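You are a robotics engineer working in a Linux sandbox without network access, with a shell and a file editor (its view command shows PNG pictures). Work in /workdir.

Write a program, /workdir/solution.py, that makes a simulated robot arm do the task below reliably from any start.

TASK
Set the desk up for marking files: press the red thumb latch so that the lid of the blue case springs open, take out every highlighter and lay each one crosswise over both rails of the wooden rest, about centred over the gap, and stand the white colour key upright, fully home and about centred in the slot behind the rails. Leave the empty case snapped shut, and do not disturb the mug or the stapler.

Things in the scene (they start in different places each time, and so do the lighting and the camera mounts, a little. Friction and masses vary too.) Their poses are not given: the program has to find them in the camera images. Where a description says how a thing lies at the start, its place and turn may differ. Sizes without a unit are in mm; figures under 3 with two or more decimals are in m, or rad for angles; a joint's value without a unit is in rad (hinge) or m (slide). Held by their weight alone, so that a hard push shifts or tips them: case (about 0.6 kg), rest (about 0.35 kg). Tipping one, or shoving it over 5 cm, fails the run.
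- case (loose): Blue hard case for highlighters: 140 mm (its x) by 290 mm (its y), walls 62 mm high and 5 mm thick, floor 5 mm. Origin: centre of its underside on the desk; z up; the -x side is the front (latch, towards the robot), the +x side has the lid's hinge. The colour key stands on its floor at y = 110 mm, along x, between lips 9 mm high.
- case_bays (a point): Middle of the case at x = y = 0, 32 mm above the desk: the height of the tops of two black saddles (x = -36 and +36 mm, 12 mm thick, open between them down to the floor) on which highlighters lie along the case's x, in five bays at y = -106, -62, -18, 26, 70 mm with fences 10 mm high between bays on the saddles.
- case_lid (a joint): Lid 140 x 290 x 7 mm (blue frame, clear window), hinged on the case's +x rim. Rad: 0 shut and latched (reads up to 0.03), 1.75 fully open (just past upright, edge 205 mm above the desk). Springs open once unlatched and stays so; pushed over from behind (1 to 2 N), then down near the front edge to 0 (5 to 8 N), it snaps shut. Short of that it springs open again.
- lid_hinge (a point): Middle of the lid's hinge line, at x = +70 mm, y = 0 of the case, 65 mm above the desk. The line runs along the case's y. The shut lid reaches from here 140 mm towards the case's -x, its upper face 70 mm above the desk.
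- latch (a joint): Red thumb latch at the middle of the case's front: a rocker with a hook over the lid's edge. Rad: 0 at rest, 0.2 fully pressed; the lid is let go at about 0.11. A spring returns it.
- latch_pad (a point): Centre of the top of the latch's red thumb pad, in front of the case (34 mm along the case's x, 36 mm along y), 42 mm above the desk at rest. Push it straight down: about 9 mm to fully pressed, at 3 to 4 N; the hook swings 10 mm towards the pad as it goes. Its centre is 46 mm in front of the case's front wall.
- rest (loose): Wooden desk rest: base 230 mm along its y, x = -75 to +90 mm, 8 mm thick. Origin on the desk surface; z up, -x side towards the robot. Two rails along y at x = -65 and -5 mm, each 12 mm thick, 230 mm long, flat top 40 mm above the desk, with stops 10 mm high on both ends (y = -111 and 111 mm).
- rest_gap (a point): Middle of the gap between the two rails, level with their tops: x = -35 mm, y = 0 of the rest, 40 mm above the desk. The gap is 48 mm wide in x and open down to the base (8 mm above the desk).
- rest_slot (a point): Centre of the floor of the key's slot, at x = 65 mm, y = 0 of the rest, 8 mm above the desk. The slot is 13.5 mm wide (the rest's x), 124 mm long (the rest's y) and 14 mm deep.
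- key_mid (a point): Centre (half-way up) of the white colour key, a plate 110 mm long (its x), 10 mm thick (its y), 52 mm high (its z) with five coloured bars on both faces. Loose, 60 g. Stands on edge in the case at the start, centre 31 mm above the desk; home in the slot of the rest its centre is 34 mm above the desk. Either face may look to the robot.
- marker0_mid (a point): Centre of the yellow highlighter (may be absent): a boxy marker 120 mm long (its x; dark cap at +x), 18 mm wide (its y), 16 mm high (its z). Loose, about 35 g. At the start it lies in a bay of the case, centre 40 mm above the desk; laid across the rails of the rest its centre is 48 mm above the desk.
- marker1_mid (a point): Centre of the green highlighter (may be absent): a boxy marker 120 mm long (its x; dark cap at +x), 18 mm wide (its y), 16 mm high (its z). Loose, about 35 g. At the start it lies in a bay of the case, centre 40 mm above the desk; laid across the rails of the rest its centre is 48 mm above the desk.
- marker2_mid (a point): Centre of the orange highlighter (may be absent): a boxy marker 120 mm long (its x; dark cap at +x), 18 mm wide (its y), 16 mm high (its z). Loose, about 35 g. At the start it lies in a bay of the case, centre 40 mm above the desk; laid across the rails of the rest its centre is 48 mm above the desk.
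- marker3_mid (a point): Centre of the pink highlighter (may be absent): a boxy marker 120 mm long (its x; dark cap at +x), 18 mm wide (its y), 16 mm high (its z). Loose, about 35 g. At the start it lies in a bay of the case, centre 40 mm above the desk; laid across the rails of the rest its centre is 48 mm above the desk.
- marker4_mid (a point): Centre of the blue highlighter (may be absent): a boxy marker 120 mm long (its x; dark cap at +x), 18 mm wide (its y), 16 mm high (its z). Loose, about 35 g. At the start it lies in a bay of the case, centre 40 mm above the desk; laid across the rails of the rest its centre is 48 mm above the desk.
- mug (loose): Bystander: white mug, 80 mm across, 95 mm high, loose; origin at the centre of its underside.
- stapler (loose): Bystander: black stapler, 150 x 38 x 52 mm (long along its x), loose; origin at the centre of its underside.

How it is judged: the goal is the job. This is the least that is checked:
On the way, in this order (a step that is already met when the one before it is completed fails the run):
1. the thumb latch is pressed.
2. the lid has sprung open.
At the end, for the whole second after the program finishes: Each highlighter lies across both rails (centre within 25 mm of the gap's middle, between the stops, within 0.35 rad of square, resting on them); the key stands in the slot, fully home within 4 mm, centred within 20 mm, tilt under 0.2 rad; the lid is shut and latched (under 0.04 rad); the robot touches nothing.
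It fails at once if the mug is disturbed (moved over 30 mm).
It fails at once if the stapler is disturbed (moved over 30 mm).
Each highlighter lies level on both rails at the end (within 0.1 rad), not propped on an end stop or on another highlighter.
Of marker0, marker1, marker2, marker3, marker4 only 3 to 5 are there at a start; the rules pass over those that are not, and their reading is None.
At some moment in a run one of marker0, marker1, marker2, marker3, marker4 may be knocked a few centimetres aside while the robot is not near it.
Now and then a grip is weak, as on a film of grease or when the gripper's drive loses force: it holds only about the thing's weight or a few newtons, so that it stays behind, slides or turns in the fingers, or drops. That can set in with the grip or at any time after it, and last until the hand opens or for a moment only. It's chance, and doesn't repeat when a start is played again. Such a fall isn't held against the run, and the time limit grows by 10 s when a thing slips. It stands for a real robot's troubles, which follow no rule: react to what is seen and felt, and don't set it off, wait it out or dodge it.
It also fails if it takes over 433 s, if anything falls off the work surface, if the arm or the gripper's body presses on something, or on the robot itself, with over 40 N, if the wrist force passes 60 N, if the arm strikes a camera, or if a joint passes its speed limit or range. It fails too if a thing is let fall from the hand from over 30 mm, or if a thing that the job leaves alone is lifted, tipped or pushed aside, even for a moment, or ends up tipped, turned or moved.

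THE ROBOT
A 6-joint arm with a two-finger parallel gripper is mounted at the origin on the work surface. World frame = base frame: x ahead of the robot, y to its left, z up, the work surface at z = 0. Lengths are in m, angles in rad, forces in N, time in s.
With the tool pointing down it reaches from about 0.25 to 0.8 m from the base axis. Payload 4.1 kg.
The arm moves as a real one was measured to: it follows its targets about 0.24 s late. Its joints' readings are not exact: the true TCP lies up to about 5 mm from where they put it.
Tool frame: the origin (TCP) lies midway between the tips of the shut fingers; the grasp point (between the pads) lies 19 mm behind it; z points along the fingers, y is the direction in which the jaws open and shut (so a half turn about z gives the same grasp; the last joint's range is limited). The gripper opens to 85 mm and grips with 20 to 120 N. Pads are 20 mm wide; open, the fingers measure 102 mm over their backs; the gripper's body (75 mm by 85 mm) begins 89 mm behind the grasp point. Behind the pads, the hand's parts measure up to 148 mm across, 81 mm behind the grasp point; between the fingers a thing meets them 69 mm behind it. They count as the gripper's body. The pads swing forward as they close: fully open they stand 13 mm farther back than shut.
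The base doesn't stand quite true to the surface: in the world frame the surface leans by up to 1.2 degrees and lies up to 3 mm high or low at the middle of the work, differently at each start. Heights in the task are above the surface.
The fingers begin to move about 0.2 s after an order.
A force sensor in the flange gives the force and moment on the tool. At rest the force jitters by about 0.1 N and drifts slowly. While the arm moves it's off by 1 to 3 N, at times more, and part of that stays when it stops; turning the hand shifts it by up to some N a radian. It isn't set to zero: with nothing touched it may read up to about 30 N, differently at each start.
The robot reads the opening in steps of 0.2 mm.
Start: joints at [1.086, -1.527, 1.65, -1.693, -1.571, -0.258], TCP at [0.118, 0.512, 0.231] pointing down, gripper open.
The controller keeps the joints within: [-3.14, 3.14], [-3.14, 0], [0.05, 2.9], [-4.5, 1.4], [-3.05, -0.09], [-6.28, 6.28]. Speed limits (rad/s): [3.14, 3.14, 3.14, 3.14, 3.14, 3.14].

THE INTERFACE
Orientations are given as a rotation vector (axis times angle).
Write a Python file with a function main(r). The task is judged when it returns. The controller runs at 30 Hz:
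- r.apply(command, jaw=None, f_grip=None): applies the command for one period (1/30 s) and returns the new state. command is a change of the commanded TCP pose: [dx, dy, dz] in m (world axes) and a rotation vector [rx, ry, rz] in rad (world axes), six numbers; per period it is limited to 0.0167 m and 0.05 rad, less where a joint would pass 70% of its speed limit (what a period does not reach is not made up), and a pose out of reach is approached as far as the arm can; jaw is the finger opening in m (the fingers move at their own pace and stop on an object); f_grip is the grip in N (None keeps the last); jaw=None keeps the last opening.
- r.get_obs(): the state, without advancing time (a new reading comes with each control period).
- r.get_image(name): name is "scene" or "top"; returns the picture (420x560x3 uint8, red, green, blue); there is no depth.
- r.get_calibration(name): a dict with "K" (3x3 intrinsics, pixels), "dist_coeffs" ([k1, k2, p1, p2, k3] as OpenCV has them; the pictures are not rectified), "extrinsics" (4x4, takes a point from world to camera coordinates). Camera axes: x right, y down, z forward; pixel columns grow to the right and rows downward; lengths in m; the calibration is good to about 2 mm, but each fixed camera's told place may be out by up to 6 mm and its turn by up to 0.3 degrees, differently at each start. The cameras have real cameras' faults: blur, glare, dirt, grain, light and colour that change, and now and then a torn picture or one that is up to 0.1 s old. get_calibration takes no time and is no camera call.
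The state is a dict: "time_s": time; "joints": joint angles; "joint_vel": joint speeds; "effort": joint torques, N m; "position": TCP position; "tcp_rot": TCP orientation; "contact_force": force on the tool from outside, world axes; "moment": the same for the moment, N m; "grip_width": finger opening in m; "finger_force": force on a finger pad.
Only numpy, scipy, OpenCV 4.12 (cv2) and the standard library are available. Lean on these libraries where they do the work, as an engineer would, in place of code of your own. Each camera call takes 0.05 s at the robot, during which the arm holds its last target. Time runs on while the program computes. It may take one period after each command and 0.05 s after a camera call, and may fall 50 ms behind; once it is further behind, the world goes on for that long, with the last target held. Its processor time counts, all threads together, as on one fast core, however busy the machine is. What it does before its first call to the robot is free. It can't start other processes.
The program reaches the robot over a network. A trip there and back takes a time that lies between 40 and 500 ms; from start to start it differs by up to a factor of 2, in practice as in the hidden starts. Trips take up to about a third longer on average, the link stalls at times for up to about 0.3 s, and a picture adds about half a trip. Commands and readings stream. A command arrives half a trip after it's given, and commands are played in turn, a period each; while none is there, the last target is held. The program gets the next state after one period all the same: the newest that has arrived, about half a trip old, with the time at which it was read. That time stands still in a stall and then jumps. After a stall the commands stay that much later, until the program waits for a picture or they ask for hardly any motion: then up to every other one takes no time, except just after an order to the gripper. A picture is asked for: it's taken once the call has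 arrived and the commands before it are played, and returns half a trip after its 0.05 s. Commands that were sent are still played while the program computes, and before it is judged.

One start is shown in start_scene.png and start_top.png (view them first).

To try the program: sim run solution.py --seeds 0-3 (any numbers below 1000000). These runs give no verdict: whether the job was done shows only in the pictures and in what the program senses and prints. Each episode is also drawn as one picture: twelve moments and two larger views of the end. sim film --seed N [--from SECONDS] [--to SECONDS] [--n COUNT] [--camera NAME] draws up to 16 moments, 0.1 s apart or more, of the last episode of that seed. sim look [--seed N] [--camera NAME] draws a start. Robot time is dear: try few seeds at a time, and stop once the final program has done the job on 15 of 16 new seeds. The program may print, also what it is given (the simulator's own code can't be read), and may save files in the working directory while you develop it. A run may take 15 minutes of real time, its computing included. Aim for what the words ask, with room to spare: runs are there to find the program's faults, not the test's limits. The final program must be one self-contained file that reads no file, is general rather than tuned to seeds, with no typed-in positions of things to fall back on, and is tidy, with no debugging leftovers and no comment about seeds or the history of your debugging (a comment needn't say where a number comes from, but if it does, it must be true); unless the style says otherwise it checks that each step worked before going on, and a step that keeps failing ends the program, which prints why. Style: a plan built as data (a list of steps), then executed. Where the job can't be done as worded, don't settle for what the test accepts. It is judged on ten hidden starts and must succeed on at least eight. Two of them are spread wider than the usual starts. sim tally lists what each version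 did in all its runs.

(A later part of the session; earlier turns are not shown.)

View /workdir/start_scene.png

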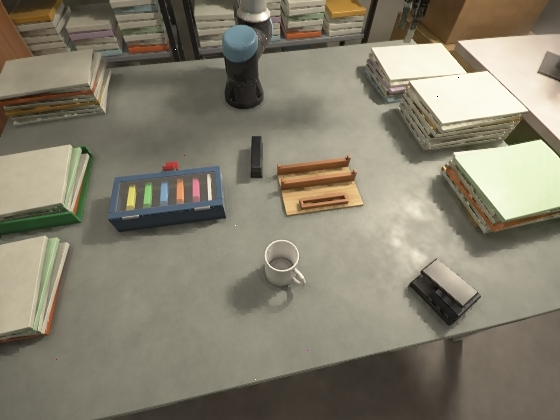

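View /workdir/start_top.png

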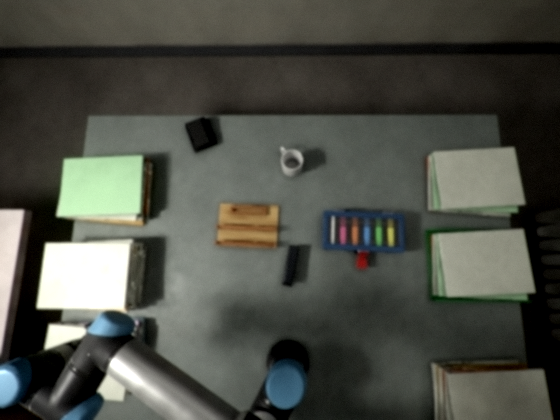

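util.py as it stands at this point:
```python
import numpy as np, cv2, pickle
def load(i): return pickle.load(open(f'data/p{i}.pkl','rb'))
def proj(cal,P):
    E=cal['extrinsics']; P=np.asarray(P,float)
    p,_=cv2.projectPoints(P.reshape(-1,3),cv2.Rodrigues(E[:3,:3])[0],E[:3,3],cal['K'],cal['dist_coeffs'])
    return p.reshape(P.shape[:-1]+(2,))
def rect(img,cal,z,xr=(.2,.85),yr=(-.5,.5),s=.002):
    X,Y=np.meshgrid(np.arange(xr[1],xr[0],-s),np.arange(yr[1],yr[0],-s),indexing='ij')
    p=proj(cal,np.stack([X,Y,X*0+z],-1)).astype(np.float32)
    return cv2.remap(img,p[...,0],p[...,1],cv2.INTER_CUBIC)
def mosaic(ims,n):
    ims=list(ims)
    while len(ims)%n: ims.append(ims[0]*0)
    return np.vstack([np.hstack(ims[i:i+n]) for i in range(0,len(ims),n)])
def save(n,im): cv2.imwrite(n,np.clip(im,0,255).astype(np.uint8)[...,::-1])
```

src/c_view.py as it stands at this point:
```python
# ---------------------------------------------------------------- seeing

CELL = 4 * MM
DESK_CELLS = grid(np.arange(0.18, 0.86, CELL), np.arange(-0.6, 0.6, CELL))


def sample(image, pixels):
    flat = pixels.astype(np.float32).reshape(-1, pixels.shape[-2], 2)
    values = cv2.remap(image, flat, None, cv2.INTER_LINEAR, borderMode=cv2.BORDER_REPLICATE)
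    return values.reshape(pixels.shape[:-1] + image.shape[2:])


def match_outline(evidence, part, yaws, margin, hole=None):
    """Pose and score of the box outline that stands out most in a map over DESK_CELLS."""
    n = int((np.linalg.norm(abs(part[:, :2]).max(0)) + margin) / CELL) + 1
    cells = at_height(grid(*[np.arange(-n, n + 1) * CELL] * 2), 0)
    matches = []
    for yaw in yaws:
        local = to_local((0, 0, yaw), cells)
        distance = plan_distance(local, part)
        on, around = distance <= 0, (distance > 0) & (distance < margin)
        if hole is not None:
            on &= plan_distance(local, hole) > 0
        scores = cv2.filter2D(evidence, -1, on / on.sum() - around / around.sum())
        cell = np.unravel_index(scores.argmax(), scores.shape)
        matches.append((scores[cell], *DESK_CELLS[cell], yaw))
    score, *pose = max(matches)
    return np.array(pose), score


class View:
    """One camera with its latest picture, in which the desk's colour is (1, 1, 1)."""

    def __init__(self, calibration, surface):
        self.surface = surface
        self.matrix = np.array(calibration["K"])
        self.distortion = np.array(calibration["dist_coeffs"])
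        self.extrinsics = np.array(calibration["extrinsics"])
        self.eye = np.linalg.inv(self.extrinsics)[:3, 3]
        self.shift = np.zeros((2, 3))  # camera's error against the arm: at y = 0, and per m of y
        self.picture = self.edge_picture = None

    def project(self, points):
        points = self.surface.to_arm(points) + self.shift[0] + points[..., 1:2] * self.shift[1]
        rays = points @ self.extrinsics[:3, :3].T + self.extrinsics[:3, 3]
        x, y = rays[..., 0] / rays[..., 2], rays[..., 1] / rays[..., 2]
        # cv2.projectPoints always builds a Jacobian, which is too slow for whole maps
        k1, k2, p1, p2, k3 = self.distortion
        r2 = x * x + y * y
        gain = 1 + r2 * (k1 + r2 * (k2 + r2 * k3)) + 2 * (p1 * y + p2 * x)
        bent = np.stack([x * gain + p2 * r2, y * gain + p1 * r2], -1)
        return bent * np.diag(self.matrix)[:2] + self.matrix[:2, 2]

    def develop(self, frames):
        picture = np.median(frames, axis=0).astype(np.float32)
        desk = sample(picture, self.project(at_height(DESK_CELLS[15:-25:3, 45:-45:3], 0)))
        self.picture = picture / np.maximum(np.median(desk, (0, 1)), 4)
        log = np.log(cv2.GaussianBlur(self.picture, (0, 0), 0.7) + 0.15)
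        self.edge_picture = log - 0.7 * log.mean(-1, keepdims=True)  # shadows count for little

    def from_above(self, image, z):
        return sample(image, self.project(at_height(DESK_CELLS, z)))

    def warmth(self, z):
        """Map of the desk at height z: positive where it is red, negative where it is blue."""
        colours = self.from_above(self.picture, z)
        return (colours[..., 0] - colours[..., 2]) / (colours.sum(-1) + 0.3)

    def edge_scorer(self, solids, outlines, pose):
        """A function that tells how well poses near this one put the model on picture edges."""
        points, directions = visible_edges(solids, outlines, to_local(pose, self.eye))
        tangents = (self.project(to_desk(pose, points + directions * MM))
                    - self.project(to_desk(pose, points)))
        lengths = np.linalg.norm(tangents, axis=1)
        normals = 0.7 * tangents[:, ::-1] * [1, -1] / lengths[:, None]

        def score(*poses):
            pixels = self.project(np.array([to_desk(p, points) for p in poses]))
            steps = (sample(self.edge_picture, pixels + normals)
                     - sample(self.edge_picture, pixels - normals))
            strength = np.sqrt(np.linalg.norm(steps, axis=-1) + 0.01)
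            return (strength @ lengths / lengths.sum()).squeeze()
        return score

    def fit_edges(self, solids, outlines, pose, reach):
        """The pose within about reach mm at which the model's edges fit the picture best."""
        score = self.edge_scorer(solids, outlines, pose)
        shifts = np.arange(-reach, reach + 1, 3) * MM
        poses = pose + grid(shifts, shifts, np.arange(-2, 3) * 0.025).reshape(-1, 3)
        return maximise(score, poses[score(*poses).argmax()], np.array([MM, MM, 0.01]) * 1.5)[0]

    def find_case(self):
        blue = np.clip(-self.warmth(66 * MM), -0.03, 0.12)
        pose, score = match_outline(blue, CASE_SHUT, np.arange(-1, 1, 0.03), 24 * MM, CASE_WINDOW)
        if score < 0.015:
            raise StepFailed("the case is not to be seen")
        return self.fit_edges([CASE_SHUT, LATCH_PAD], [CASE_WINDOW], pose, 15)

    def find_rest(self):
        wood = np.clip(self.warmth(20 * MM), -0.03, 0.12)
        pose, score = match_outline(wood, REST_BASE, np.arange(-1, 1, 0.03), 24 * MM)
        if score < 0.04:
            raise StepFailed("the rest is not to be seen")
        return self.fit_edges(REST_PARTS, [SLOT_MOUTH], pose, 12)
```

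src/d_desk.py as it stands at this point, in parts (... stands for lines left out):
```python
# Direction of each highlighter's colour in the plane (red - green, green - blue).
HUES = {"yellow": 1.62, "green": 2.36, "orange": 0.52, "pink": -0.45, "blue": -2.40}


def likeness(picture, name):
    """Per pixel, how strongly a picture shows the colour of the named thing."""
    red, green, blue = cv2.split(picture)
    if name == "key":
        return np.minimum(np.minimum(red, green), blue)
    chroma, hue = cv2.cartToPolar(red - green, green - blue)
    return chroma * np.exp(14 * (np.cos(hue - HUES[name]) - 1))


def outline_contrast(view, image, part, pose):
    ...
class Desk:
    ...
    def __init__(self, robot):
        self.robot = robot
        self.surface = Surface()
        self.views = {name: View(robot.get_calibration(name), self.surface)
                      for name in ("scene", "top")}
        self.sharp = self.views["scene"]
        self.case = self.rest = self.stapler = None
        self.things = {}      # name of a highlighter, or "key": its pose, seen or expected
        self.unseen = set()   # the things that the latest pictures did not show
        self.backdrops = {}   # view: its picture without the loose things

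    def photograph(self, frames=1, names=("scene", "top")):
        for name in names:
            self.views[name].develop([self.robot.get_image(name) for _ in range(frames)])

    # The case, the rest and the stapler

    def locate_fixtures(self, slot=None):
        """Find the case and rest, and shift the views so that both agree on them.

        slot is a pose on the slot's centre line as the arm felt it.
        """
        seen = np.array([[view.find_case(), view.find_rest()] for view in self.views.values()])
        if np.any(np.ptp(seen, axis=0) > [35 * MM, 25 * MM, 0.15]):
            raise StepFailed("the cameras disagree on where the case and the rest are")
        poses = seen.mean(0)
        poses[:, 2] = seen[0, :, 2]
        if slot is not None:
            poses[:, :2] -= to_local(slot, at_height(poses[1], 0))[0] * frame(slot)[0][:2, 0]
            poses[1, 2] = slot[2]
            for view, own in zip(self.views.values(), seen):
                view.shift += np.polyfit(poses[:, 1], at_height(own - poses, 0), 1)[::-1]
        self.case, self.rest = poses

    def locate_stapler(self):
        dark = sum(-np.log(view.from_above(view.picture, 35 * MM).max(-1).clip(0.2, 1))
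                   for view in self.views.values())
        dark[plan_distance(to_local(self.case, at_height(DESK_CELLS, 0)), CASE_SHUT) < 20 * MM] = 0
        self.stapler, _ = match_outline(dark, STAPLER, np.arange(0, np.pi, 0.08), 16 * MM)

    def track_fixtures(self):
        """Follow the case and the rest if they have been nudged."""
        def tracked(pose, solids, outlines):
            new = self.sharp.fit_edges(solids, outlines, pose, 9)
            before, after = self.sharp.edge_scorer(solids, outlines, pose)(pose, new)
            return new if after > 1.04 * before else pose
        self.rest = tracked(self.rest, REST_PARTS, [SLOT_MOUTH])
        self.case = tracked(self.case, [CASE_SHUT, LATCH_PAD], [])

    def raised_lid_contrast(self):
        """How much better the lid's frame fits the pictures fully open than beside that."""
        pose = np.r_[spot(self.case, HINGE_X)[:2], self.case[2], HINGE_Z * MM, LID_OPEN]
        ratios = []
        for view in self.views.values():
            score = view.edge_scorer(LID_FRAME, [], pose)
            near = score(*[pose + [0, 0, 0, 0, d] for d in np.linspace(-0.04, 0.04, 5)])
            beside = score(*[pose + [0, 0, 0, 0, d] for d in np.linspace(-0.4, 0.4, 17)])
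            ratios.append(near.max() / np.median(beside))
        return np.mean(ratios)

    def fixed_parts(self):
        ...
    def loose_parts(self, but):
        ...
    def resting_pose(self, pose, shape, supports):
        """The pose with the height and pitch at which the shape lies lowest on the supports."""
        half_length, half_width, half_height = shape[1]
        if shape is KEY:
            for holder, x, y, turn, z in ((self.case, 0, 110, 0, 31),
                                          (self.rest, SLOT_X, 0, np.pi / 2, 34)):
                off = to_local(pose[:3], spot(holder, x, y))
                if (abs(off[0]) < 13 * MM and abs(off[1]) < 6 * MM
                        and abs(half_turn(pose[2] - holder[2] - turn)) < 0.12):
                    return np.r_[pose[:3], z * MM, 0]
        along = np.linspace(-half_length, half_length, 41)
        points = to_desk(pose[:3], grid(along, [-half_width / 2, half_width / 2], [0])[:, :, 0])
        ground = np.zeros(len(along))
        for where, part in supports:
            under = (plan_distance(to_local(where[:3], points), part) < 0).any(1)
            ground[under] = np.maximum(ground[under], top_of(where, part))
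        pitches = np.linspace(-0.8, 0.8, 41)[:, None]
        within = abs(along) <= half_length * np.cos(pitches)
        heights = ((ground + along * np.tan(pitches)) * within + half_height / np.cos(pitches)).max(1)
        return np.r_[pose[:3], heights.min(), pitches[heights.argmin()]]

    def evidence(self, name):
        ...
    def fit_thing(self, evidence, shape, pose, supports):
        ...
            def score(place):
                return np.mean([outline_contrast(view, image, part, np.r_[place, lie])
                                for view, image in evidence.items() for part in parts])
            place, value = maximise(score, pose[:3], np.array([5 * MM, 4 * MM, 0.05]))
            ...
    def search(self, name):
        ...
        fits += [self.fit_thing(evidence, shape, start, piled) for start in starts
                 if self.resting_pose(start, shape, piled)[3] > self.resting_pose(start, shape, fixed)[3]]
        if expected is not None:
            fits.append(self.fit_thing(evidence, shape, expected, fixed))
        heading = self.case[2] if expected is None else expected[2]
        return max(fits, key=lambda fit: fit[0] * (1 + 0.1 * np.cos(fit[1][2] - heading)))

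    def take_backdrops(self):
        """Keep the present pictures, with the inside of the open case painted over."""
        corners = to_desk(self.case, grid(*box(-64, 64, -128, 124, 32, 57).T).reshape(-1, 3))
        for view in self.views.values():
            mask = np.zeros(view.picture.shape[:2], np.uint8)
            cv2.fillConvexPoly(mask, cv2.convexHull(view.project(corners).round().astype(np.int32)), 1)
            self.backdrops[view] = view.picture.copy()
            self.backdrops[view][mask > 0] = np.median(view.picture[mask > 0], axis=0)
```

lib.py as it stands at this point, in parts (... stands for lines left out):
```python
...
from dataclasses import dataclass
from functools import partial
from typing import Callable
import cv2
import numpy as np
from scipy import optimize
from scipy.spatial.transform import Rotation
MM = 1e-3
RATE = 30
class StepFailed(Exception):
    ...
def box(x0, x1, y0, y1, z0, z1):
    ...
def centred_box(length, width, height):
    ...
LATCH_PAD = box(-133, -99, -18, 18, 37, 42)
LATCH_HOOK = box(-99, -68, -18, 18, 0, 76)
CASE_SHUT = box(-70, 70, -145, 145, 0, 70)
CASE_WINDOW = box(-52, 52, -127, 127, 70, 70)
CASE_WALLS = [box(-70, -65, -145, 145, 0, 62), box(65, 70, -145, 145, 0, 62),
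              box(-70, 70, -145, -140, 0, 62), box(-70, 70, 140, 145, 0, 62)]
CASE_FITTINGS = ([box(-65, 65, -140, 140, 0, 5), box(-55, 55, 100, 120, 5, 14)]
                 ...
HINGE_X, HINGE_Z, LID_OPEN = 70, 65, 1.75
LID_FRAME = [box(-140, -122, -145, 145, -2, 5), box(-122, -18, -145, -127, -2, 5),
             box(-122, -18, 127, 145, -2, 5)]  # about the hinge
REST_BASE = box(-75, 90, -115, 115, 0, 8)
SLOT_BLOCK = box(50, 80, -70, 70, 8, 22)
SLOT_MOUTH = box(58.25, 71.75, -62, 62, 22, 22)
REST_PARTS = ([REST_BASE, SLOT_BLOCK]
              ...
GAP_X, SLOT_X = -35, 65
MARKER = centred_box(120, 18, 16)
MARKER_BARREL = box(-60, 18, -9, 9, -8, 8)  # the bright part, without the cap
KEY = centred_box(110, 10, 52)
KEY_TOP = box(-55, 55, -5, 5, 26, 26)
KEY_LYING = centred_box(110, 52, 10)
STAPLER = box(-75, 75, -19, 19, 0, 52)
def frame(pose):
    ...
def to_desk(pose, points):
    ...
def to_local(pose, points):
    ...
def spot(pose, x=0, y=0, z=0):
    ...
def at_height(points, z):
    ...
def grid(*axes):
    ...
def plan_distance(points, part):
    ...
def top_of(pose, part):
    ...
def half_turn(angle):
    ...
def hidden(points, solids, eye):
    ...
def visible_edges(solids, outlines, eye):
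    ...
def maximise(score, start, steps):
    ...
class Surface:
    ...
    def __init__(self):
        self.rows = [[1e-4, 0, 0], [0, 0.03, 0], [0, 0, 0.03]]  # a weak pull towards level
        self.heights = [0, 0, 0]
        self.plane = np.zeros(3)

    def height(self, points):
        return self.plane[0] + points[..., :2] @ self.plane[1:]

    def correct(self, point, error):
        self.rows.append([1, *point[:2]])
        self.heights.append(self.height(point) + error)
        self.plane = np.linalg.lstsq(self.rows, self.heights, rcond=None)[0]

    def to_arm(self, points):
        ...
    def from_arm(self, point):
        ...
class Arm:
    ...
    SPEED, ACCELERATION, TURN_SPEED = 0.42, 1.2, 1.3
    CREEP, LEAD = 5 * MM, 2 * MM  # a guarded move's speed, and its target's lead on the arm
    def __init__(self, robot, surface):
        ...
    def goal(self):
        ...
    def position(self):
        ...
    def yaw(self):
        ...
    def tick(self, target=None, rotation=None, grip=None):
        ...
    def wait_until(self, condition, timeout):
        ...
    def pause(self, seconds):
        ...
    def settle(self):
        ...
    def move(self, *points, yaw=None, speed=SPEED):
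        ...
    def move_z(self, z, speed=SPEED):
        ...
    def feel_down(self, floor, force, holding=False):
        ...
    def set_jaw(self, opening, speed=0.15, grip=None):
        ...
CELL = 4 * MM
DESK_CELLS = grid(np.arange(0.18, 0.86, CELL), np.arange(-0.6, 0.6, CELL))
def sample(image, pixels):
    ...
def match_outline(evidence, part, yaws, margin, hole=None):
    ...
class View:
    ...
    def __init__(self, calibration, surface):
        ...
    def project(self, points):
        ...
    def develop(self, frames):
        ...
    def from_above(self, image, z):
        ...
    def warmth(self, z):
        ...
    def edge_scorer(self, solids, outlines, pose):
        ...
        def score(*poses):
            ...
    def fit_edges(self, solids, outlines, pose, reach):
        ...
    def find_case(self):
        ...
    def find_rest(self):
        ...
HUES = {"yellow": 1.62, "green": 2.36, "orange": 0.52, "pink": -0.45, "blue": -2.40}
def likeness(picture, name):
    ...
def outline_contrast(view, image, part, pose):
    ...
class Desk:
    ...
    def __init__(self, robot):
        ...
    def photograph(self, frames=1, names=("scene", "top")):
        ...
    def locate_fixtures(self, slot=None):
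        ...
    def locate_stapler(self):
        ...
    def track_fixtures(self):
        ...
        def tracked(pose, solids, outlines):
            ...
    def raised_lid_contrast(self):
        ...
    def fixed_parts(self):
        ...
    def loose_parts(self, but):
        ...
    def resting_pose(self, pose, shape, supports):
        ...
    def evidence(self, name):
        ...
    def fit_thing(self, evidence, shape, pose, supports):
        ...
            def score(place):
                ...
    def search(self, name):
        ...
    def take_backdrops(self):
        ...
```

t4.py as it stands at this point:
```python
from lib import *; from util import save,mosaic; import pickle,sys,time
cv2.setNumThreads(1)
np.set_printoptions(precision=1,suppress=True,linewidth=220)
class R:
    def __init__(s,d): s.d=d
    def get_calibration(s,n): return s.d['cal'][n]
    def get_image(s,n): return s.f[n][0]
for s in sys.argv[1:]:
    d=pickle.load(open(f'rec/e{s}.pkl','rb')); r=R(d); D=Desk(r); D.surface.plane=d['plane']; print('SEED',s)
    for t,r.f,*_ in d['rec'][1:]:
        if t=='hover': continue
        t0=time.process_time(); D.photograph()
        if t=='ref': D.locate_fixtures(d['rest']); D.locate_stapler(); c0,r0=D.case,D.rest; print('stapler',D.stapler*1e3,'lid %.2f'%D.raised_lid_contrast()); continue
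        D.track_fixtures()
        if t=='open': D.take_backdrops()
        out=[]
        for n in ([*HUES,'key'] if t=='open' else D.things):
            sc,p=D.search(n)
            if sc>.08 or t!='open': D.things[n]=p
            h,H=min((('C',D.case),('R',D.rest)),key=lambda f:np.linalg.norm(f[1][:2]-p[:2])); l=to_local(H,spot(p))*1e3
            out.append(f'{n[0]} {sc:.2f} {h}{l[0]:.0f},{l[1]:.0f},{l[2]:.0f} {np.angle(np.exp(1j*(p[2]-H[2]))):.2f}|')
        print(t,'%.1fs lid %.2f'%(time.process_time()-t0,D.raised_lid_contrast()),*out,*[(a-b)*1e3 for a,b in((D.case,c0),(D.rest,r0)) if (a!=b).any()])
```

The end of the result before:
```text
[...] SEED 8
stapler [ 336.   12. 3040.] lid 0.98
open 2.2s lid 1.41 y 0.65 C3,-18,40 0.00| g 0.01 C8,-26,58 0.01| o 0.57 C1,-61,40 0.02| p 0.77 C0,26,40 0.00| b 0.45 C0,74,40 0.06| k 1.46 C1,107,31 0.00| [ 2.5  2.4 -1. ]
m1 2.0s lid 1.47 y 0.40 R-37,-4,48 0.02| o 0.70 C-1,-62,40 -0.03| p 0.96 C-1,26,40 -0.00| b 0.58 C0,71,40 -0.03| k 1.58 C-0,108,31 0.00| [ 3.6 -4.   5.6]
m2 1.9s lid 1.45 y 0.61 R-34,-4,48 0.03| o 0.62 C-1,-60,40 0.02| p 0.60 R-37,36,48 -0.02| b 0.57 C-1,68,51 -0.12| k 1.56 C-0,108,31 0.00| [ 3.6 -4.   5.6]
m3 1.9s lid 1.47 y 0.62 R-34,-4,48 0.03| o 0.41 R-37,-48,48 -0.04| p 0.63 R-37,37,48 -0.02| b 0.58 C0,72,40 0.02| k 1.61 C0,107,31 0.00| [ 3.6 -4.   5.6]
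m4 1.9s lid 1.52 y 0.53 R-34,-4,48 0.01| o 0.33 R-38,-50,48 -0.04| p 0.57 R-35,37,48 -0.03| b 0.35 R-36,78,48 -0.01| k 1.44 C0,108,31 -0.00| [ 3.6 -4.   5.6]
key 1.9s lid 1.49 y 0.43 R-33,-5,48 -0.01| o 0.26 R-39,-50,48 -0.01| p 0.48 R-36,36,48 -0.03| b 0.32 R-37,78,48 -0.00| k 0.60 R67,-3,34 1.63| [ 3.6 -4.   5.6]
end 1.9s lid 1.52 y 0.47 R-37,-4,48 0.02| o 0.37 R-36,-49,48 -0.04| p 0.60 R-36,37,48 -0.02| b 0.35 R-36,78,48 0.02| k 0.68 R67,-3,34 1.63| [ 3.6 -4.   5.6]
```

```bash
cd /workdir; python3 - <<'E'
import re
def sub(f,a,b,new):
    s=open(f).read(); i=s.index(a); j=s.index(b,i); open(f,'w').write(s[:i]+new+s[j:])
def rep(f,a,b):
    s=open(f).read(); assert a in s,a; open(f,'w').write(s.replace(a,b))
open('ed.py','w').write('''def sub(f,a,b,new):
    s=open(f).read(); i=s.index(a); j=s.index(b,i); open(f,'w').write(s[:i]+new+s[j:])
def rep(f,a,b):
    s=open(f).read(); assert a in s,a; open(f,'w').write(s.replace(a,b))
''')
V='src/c_view.py'; D='src/d_desk.py'
rep(V,"np.zeros((2, 3))  # camera's error against the arm: at y = 0, and per m of y","np.zeros(3)  # the camera's error against the arm")
rep(V,"self.shift[0] + points[..., 1:2] * self.shift[1]","self.shift")
sub(D,"        poses = seen.mean(0)","    def locate_stapler",'''        error = at_height(seen[0, 0] - seen[1, 0], 0) / 2  # of the sharp view
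        if slot is not None:
            error += to_local(slot, at_height(seen[0, 1], 0) - error)[0] * frame(slot)[0][:, 0]
        self.case, self.rest = seen[0] - error
        if slot is not None:
            self.rest[2] = slot[2]
            for view, (case, _) in zip(self.views.values(), seen):
                view.shift += at_height(case - self.case, 0)

    def correct(self, error):
        """Take out an error that both views share."""
        for view in self.views.values():
            view.shift += error
        for pose in [self.case, self.rest, self.stapler, *self.things.values(), *self.backdrop_poses]:
            pose[:2] -= error[:2]

''')
rep(D,"slot is a pose on the slot's centre line as the arm felt it.","felt is the rest's pose as the jaws felt it: exact in yaw and across the slot.")
s=open(D).read(); i=s.index("    def locate_fixtures"); j=s.index("    def correct")
s=s[:i]+re.sub(r"\bslot(?=[=\[\),]| is not)","felt",s[i:j])+s[j:]; open(D,'w').write(s)
sub(D,"        def tracked","    def raised_lid",'''        self.case = self.tracked(self.case, self.backdrop_poses[0], [CASE_SHUT, LATCH_PAD])
        self.rest = self.tracked(self.rest, self.backdrop_poses[1], [REST_BASE, SLOT_BLOCK])

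    def tracked(self, pose, backdrop_pose, solids):
        """The pose at which a fixture's edges look as they do in the backdrops."""
        patches = []
        for view, backdrop in self.backdrops.items():
            points, _ = visible_edges(solids, [], to_local(pose, view.eye))
            points = points + grid([-2, 2], [-2, 2], [0]).reshape(-1, 1, 3) * MM
            before = sample(detail(backdrop), view.project(to_desk(backdrop_pose, points)))
            patches.append((view, points, before, detail(view.picture)))

        def score(trial):
            return np.mean([
                np.corrcoef(before.ravel(),
                            sample(now, view.project(to_desk(trial, points))).ravel())[0, 1]
                for view, points, before, now in patches])
        shifts = np.arange(-20, 21, 5) * MM
        start = max(pose + grid(shifts, shifts, [0]).reshape(-1, 3), key=score)
        new, _ = maximise(score, start, np.array([2 * MM, 2 * MM, 0.02]))
        return new if np.any(abs(new - pose) > [1.2 * MM, 2 * MM, 0.015]) else pose

''')
rep(D,"def likeness",'''def detail(picture):
    """The fine colour detail of a picture, which changes little with the light."""
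    log = np.log(picture + 0.15)
    log -= 0.85 * log.mean(-1, keepdims=True)
    return np.tanh(30 * (cv2.GaussianBlur(log, (0, 0), 0.8) - cv2.GaussianBlur(log, (0, 0), 2.5)))


def likeness''')
rep(D,"np.linspace(-half_length, half_length, 41)","np.linspace(-half_length, half_length, 41) * 0.85")
rep(D,'''                return np.mean([outline_contrast(view, image, part, np.r_[place, lie])
                                for view, image in evidence.items() for part in parts])
''','''                steps = [[outline_contrast(view, image, part, np.r_[place, lie]) for part in parts]
                         for view, image in evidence.items()]
                return np.sqrt(np.mean(steps, 1).clip(-0.01) + 0.01).mean() ** 2 - 0.01
''')
rep(D,"its picture without the loose things\n","its picture without the loose things\n        self.backdrop_poses = []\n")
rep(D,"        corners = to_desk(self.case, grid(*box(-64","        self.backdrop_poses = [self.case.copy(), self.rest.copy()]\n        corners = to_desk(self.case, grid(*box(-64")
rep(D,"    def take_backdrops",'''    def key_offset(self, pose, drops):
        """How far an upright key is from a pose in its own plane: (along, up, pitch)."""
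        view = self.sharp
        edges = view.edge_scorer([KEY], [], pose)
        white = self.evidence("key")[view].clip(0, 0.6)

        def moved(offset):
            return pose + [*offset[0] * frame(pose)[0][:2, 0], 0, *offset[1:]]

        def score(offset):
            trial = moved(offset)
            return edges(trial) + 0.3 * outline_contrast(view, white, KEY_TOP, trial)
        offsets = grid(np.arange(-24, 25, 3) * MM, -drops * MM, np.arange(-10, 11) * 0.06)
        offsets = offsets.reshape(-1, 3)
        likely = offsets[np.argsort(-edges(*map(moved, offsets)))[:150]]
        return maximise(score, max(likely, key=score), np.array([2 * MM, 2 * MM, 0.03]))[0]

    def take_backdrops''')
rep('t4.py',"for t,r.f,*_ in","for t,r.f,pos,yaw in")
rep('t4.py',"        if t=='hover': continue\n","""        if t in('hover','key'):
            t0=time.process_time(); D.photograph(); p=np.r_[pos[:2],yaw,pos[2]+.003,0] if t=='hover' else np.r_[spot(D.rest,65)[:2],D.rest[2]+np.pi/2,.034,0]
            o=D.key_offset(p,np.arange(-18,25,3)); print(t,'KEYOFF',o*1e3,time.process_time()-t0)
            p=p+[*o[0]*frame(p)[0][:2,0],0,*o[1:]]; v=D.sharp; uv=v.project(to_desk(p,visible_edges([KEY],[],to_local(p,v.eye))[0])); u,w=uv.mean(0).astype(int)-[35,25]
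            im=cv2.resize(v.picture[w:w+50,u:u+70]*120,None,fx=6,fy=6,interpolation=cv2.INTER_CUBIC)
            for q in ((uv-[u,w]+.5)*6).astype(int): cv2.circle(im,tuple(map(int,q)),1,(0,255,0),-1)
            save(f'k_{s}_{t}.png',im)
        if t=='hover': continue
""")
rep('t4.py',"sc>.08","sc>.04")
E
cat src/[a-d]_*.py > lib.py
for s in 0 6 8 11 16 21; do OMP_NUM_THREADS=1 python3 t4.py $s > o$s.txt 2>&1 & done; wait; cat o*.txt | grep -v '^m[24]'; rm o*.txt; python3 -c "
from util import *; import glob
cv2.imwrite('a.png',mosaic([cv2.imread(f) for f in sorted(glob.glob('k_*.png'))],4))"; rm k_*.png
```

View /workdir/a.png

```text
SEED 0
stapler [ 332.    0. 2960.] lid 0.98
Traceback (most recent call last):
  File "/workdir/t4.py", line 21, in <module>
    D.track_fixtures()
    ~~~~~~~~~~~~~~~~^^
  File "/workdir/lib.py", line 458, in track_fixtures
    self.case = self.tracked(self.case, self.backdrop_poses[0], [CASE_SHUT, LATCH_PAD])
                                        ~~~~~~~~~~~~~~~~~~~^^^
IndexError: list index out of range
SEED 11
stapler [348.  16. 240.] lid 1.00
Traceback (most recent call last):
  File "/workdir/t4.py", line 21, in <module>
    D.track_fixtures()
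    ~~~~~~~~~~~~~~~~^^
  File "/workdir/lib.py", line 458, in track_fixtures
    self.case = self.tracked(self.case, self.backdrop_poses[0], [CASE_SHUT, LATCH_PAD])
                                        ~~~~~~~~~~~~~~~~~~~^^^
IndexError: list index out of range
SEED 16
stapler [ 344.  -20. 3040.] lid 0.96
Traceback (most recent call last):
  File "/workdir/t4.py", line 21, in <module>
    D.track_fixtures()
    ~~~~~~~~~~~~~~~~^^
  File "/workdir/lib.py", line 458, in track_fixtures
    self.case = self.tracked(self.case, self.backdrop_poses[0], [CASE_SHUT, LATCH_PAD])
                                        ~~~~~~~~~~~~~~~~~~~^^^
IndexError: list index out of range
SEED 21
stapler [340.  76. 160.] lid 1.00
Traceback (most recent call last):
  File "/workdir/t4.py", line 21, in <module>
    D.track_fixtures()
    ~~~~~~~~~~~~~~~~^^
  File "/workdir/lib.py", line 458, in track_fixtures
    self.case = self.tracked(self.case, self.backdrop_poses[0], [CASE_SHUT, LATCH_PAD])
                                        ~~~~~~~~~~~~~~~~~~~^^^
IndexError: list index out of range
SEED 6
stapler [344.   4. 400.] lid 1.01
Traceback (most recent call last):
  File "/workdir/t4.py", line 21, in <module>
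    D.track_fixtures()
    ~~~~~~~~~~~~~~~~^^
  File "/workdir/lib.py", line 458, in track_fixtures
    self.case = self.tracked(self.case, self.backdrop_poses[0], [CASE_SHUT, LATCH_PAD])
                                        ~~~~~~~~~~~~~~~~~~~^^^
IndexError: list index out of range
SEED 8
stapler [ 336.   12. 3040.] lid 0.98
Traceback (most recent call last):
  File "/workdir/t4.py", line 21, in <module>
    D.track_fixtures()
    ~~~~~~~~~~~~~~~~^^
  File "/workdir/lib.py", line 458, in track_fixtures
    self.case = self.tracked(self.case, self.backdrop_poses[0], [CASE_SHUT, LATCH_PAD])
                                        ~~~~~~~~~~~~~~~~~~~^^^
IndexError: list index out of range
Traceback (most recent call last):
  File "<string>", line 3, in <module>
    cv2.imwrite('a.png',mosaic([cv2.imread(f) for f in sorted(glob.glob('k_*.png'))],4))
                        ~~~~~~^^^^^^^^^^^^^^^^^^^^^^^^^^^^^^^^^^^^^^^^^^^^^^^^^^^^^^^^^
  File "/workdir/util.py", line 14, in mosaic
    return np.vstack([np.hstack(ims[i:i+n]) for i in range(0,len(ims),n)])
           ~~~~~~~~~^^^^^^^^^^^^^^^^^^^^^^^^^^^^^^^^^^^^^^^^^^^^^^^^^^^^^^
ValueError: need at least one array to concatenate
rm: cannot remove 'k_*.png': No such file or directory
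```

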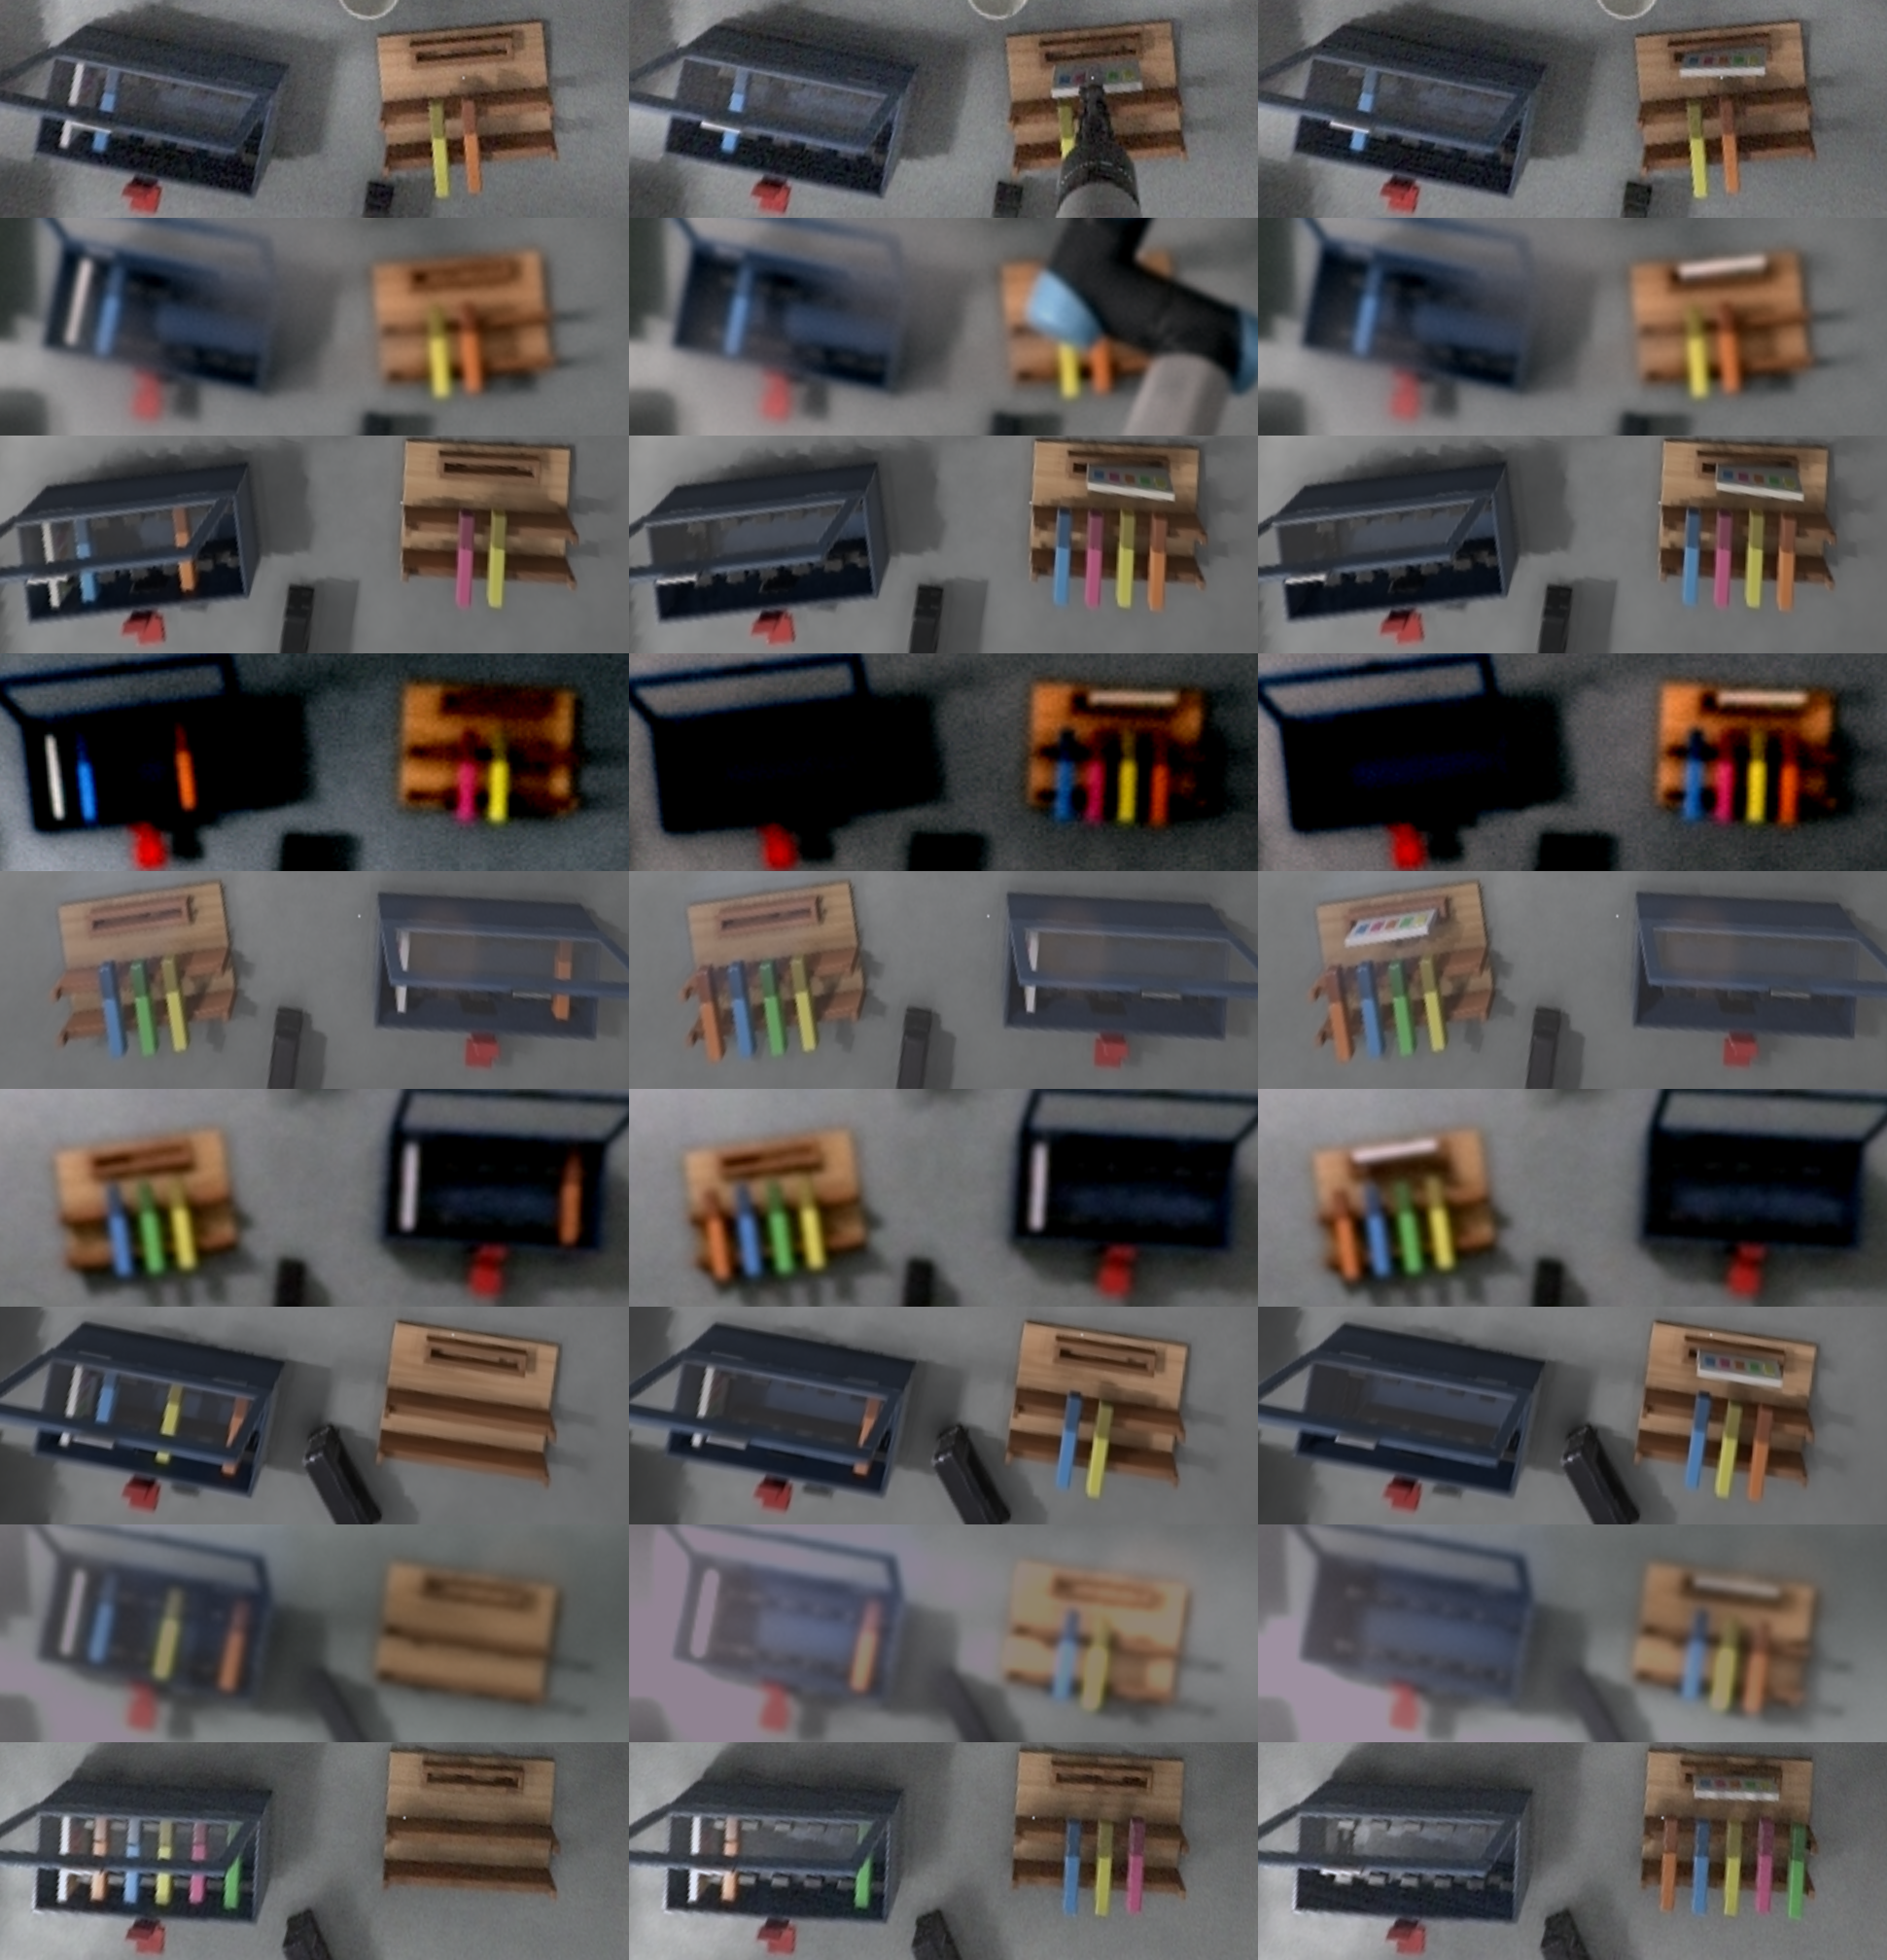

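```bash
cd /workdir; python3 - <<'E'
from ed import *
rep('t4.py',"D.locate_stapler();","D.locate_stapler(); D.take_backdrops();")
rep('src/d_desk.py',"            points = points + grid([-2","            points = points[points[:, 2] < 50 * MM]  # these look the same, lid up or down\n            points = points + grid([-2")
E
cat src/[a-d]_*.py > lib.py
for s in 0 6 8 11 16 21; do OMP_NUM_THREADS=1 python3 t4.py $s > o$s.txt 2>&1 & done; wait; cat o*.txt | grep -v '^m[245]\|^end'; rm o*.txt; python3 -c "
from util import *; import glob
cv2.imwrite('b.png',mosaic([cv2.imread(f) for f in sorted(glob.glob('k_*.png'))],4))"; rm k_*.png
```

View /workdir/b.png

```text
SEED 0
stapler [ 332.    0. 2960.] lid 0.98
open 2.2s lid 1.27 y 0.20 C-6,-61,40 0.01| g 0.01 C-27,-49,47 -3.11| o 0.17 C-3,29,40 0.01| p 0.01 C7,131,13 -0.02| b 0.08 C-3,74,40 -0.04| k 0.73 C-4,111,31 3.13| [ 6.  -0.9  1.1]
m1 1.6s lid 1.23 y 0.20 C-9,-62,40 -0.01| o 0.17 R-38,-2,48 0.00| b 0.09 C-5,72,40 -0.08| k 0.73 C-3,109,31 3.12| [ 7.6  0.4 17.9]
m3 1.7s lid 1.23 y 0.23 R-42,39,48 -0.01| o 0.19 R-39,-1,48 0.01| b 0.08 C-5,69,40 -0.12| k 0.74 C-3,109,31 3.11| [ 7.6  0.4 17.9]
hover KEYOFF [-7.  -0.4 17. ] 0.23730856799999955
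key KEYOFF [ -5.3   5.9 119. ] 0.2096411800000002
key 1.7s lid 1.22 y 0.24 R-45,39,48 -0.01| o 0.19 R-39,-1,48 0.01| b 0.11 C-6,71,40 -0.04| k 0.52 R63,-2,34 1.53| [ 7.6  0.4 17.9]
SEED 11
stapler [348.  16. 240.] lid 1.00
open 2.6s lid 1.34 y 0.13 C-3,-16,40 -0.02| g 0.01 C5,-8,40 -0.08| o 0.11 C-0,-107,40 -0.04| p 0.02 C32,-107,49 -0.11| b 0.07 C10,71,40 -0.07| k 0.54 C2,109,31 3.13| [ 3.6 -0.2 -1.7]
m1 1.6s lid 1.32 y 0.19 R-37,-6,48 0.01| o 0.11 C-1,-107,40 -0.03| b 0.07 C10,73,40 -0.05| k 0.53 C2,109,31 3.13| [ 2.7 -3.6  2.4]
m3 1.6s lid 1.35 y 0.18 R-37,-6,48 0.01| o 0.15 R-35,-48,48 0.00| b 0.14 R-30,37,48 0.05| k 0.54 C1,109,31 3.13| [ 2.7 -3.6  2.4]
hover KEYOFF [ -2.   -1.  -12.6] 0.24330660099999868
key KEYOFF [-3.2 -0.9 -8.2] 0.2286310010000001
key 1.5s lid 1.41 y 0.13 R-41,-8,48 0.06| o 0.15 R-34,-47,48 0.01| b 0.15 R-30,37,48 0.05| k 0.48 R65,-3,34 1.58| [ 2.7 -3.6  2.4]
SEED 16
stapler [ 344.  -20. 3040.] lid 0.96
open 2.4s lid 1.45 y 0.18 C-1,68,40 -0.01| g 0.22 C-0,26,40 0.01| o 0.21 C4,-106,40 -0.00| p 0.02 C15,112,48 0.08| b 0.13 C-0,-60,40 0.01| k 0.59 C1,110,31 -0.01| [ 3.3 -0.3  4.8]
m1 2.1s lid 1.46 y 0.17 C-1,71,40 0.03| g 0.24 R-34,-0,48 0.04| o 0.20 C4,-107,40 0.00| b 0.14 C-1,-62,40 -0.02| k 0.57 C2,110,31 -0.01| [ 3.3 -0.3  4.8]
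m3 2.0s lid 1.45 y 0.18 R-36,-46,48 -0.04| g 0.24 R-36,-0,48 0.02| o 0.19 C5,-107,40 -0.01| b 0.13 R-31,39,48 -0.01| k 0.57 C2,110,31 -0.01| [ 3.3 -0.3  4.8]
hover KEYOFF [-4.3 -3.8 33.5] 0.2275931809999996
key KEYOFF [-3.7 -3.1 13.4] 0.20763846900000082
key 2.0s lid 1.43 y 0.18 R-36,-46,48 -0.03| g 0.24 R-34,-0,48 0.03| o 0.15 R-32,82,48 0.01| b 0.13 R-34,41,48 0.04| k 0.55 R66,-3,34 1.60| [ 3.3 -0.3  4.8]
SEED 21
stapler [340.  76. 160.] lid 1.00
open 2.3s lid 1.27 y 0.23 C6,-105,40 -0.00| g 0.01 C-7,-117,46 -0.20| o 0.16 C0,-61,40 -0.06| p 0.24 C-2,74,40 0.00| b 0.14 C-3,29,40 -0.02| k 0.66 C-0,111,31 -3.14| [  3.9  -1.1 -12. ]
m1 2.0s lid 1.25 y 0.23 C7,-103,40 -0.00| o 0.16 C-0,-61,40 -0.06| p 0.24 C-2,75,40 -0.00| b 0.19 R-34,-0,48 0.01| k 0.66 C-1,112,31 -3.14| [  3.9  -1.1 -12. ]
m3 1.9s lid 1.27 y 0.23 C7,-105,40 -0.01| o 0.19 R-37,42,48 -0.01| p 0.32 R-35,-42,48 0.01| b 0.21 R-36,0,48 0.01| k 0.67 C-1,112,31 -3.14| [  3.9  -1.1 -12. ]
hover KEYOFF [ 0.7 -0.6 -7. ] 0.23471892200000077
key KEYOFF [ -0.6  -1.6 -12.2] 0.21495344100000047
key 1.9s lid 1.28 y 0.29 R-30,84,48 0.00| o 0.20 R-37,42,48 -0.01| p 0.32 R-36,-42,48 0.01| b 0.21 R-36,0,48 0.01| k 0.51 R65,-1,34 1.58| [ 5.2  0.6 -8.6]
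SEED 6
stapler [344.   4. 400.] lid 1.01
open 2.2s lid 1.31 y 0.31 C-4,-13,40 0.01| g 0.35 C-5,-104,40 0.01| o 0.27 C-2,73,40 0.01| p 0.35 C-3,-58,40 0.00| b 0.26 C-4,29,40 0.01| k 1.08 C-4,111,31 3.14| [ 4.8 -0.3 -3.4]
m1 2.3s lid 1.31 y 0.30 R-34,-3,48 0.02| g 0.35 C-6,-104,40 0.01| o 0.29 C-3,73,40 0.01| p 0.36 C-2,-59,40 -0.00| b 0.25 C-4,29,40 0.00| k 1.08 C-4,111,31 3.14| [ 5.7 -2.8 -0.3]
m3 2.3s lid 1.32 y 0.30 R-34,-3,48 0.01| g 0.34 C-5,-105,40 0.01| o 0.29 C-3,73,40 0.01| p 0.30 R-30,-45,48 0.00| b 0.20 R-35,39,48 0.02| k 1.08 C-4,111,31 3.14| [ 5.7 -2.8 -0.3]
hover KEYOFF [-2.2 -0.3  3.4] 0.2129178319999987
key KEYOFF [ -2.8  -2.2 -17.1] 0.21132030999999962
key 2.3s lid 1.33 y 0.30 R-36,-4,48 0.01| g 0.29 R-35,-88,48 0.02| o 0.19 R-34,81,48 0.02| p 0.31 R-30,-46,48 0.00| b 0.19 R-33,38,48 0.02| k 0.53 R66,-2,34 1.59| [ 5.7 -2.8 -0.3]
SEED 8
stapler [ 336.   12. 3040.] lid 0.98
open 2.3s lid 1.42 y 0.52 C2,-17,40 -0.01| g 0.01 C-1,-20,56 0.11| o 0.48 C0,-60,40 -0.00| p 0.63 C0,27,40 -0.00| b 0.37 C0,76,40 0.04| k 1.37 C1,109,31 -0.01| [2.7 1.1 4.4]
m1 2.0s lid 1.50 y 0.39 R-38,-10,48 -0.01| o 0.57 C-2,-61,40 -0.04| p 0.77 C-1,27,40 -0.02| b 0.46 C0,73,40 -0.02| k 1.46 C0,109,31 -0.01| [ 4.1 -5.1  9.9]
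m3 2.1s lid 1.50 y 0.55 R-34,-11,48 0.02| o 0.37 R-36,-50,48 0.03| p 0.57 R-37,33,48 0.02| b 0.46 C0,73,40 -0.00| k 1.50 C0,109,31 -0.01| [ 4.1 -5.1  9.9]
hover KEYOFF [-4.4  0.1  5.9] 0.22933956000000144
key KEYOFF [ -7.8   6.3 134. ] 0.22409010600000023
key 2.1s lid 1.53 y 0.42 R-38,-10,48 0.00| o 0.24 R-39,-49,48 0.05| p 0.49 R-37,34,48 0.03| b 0.31 R-37,73,48 -0.04| k 0.47 R63,-7,34 1.54| [ 2.6 -5.3  8. ]
```

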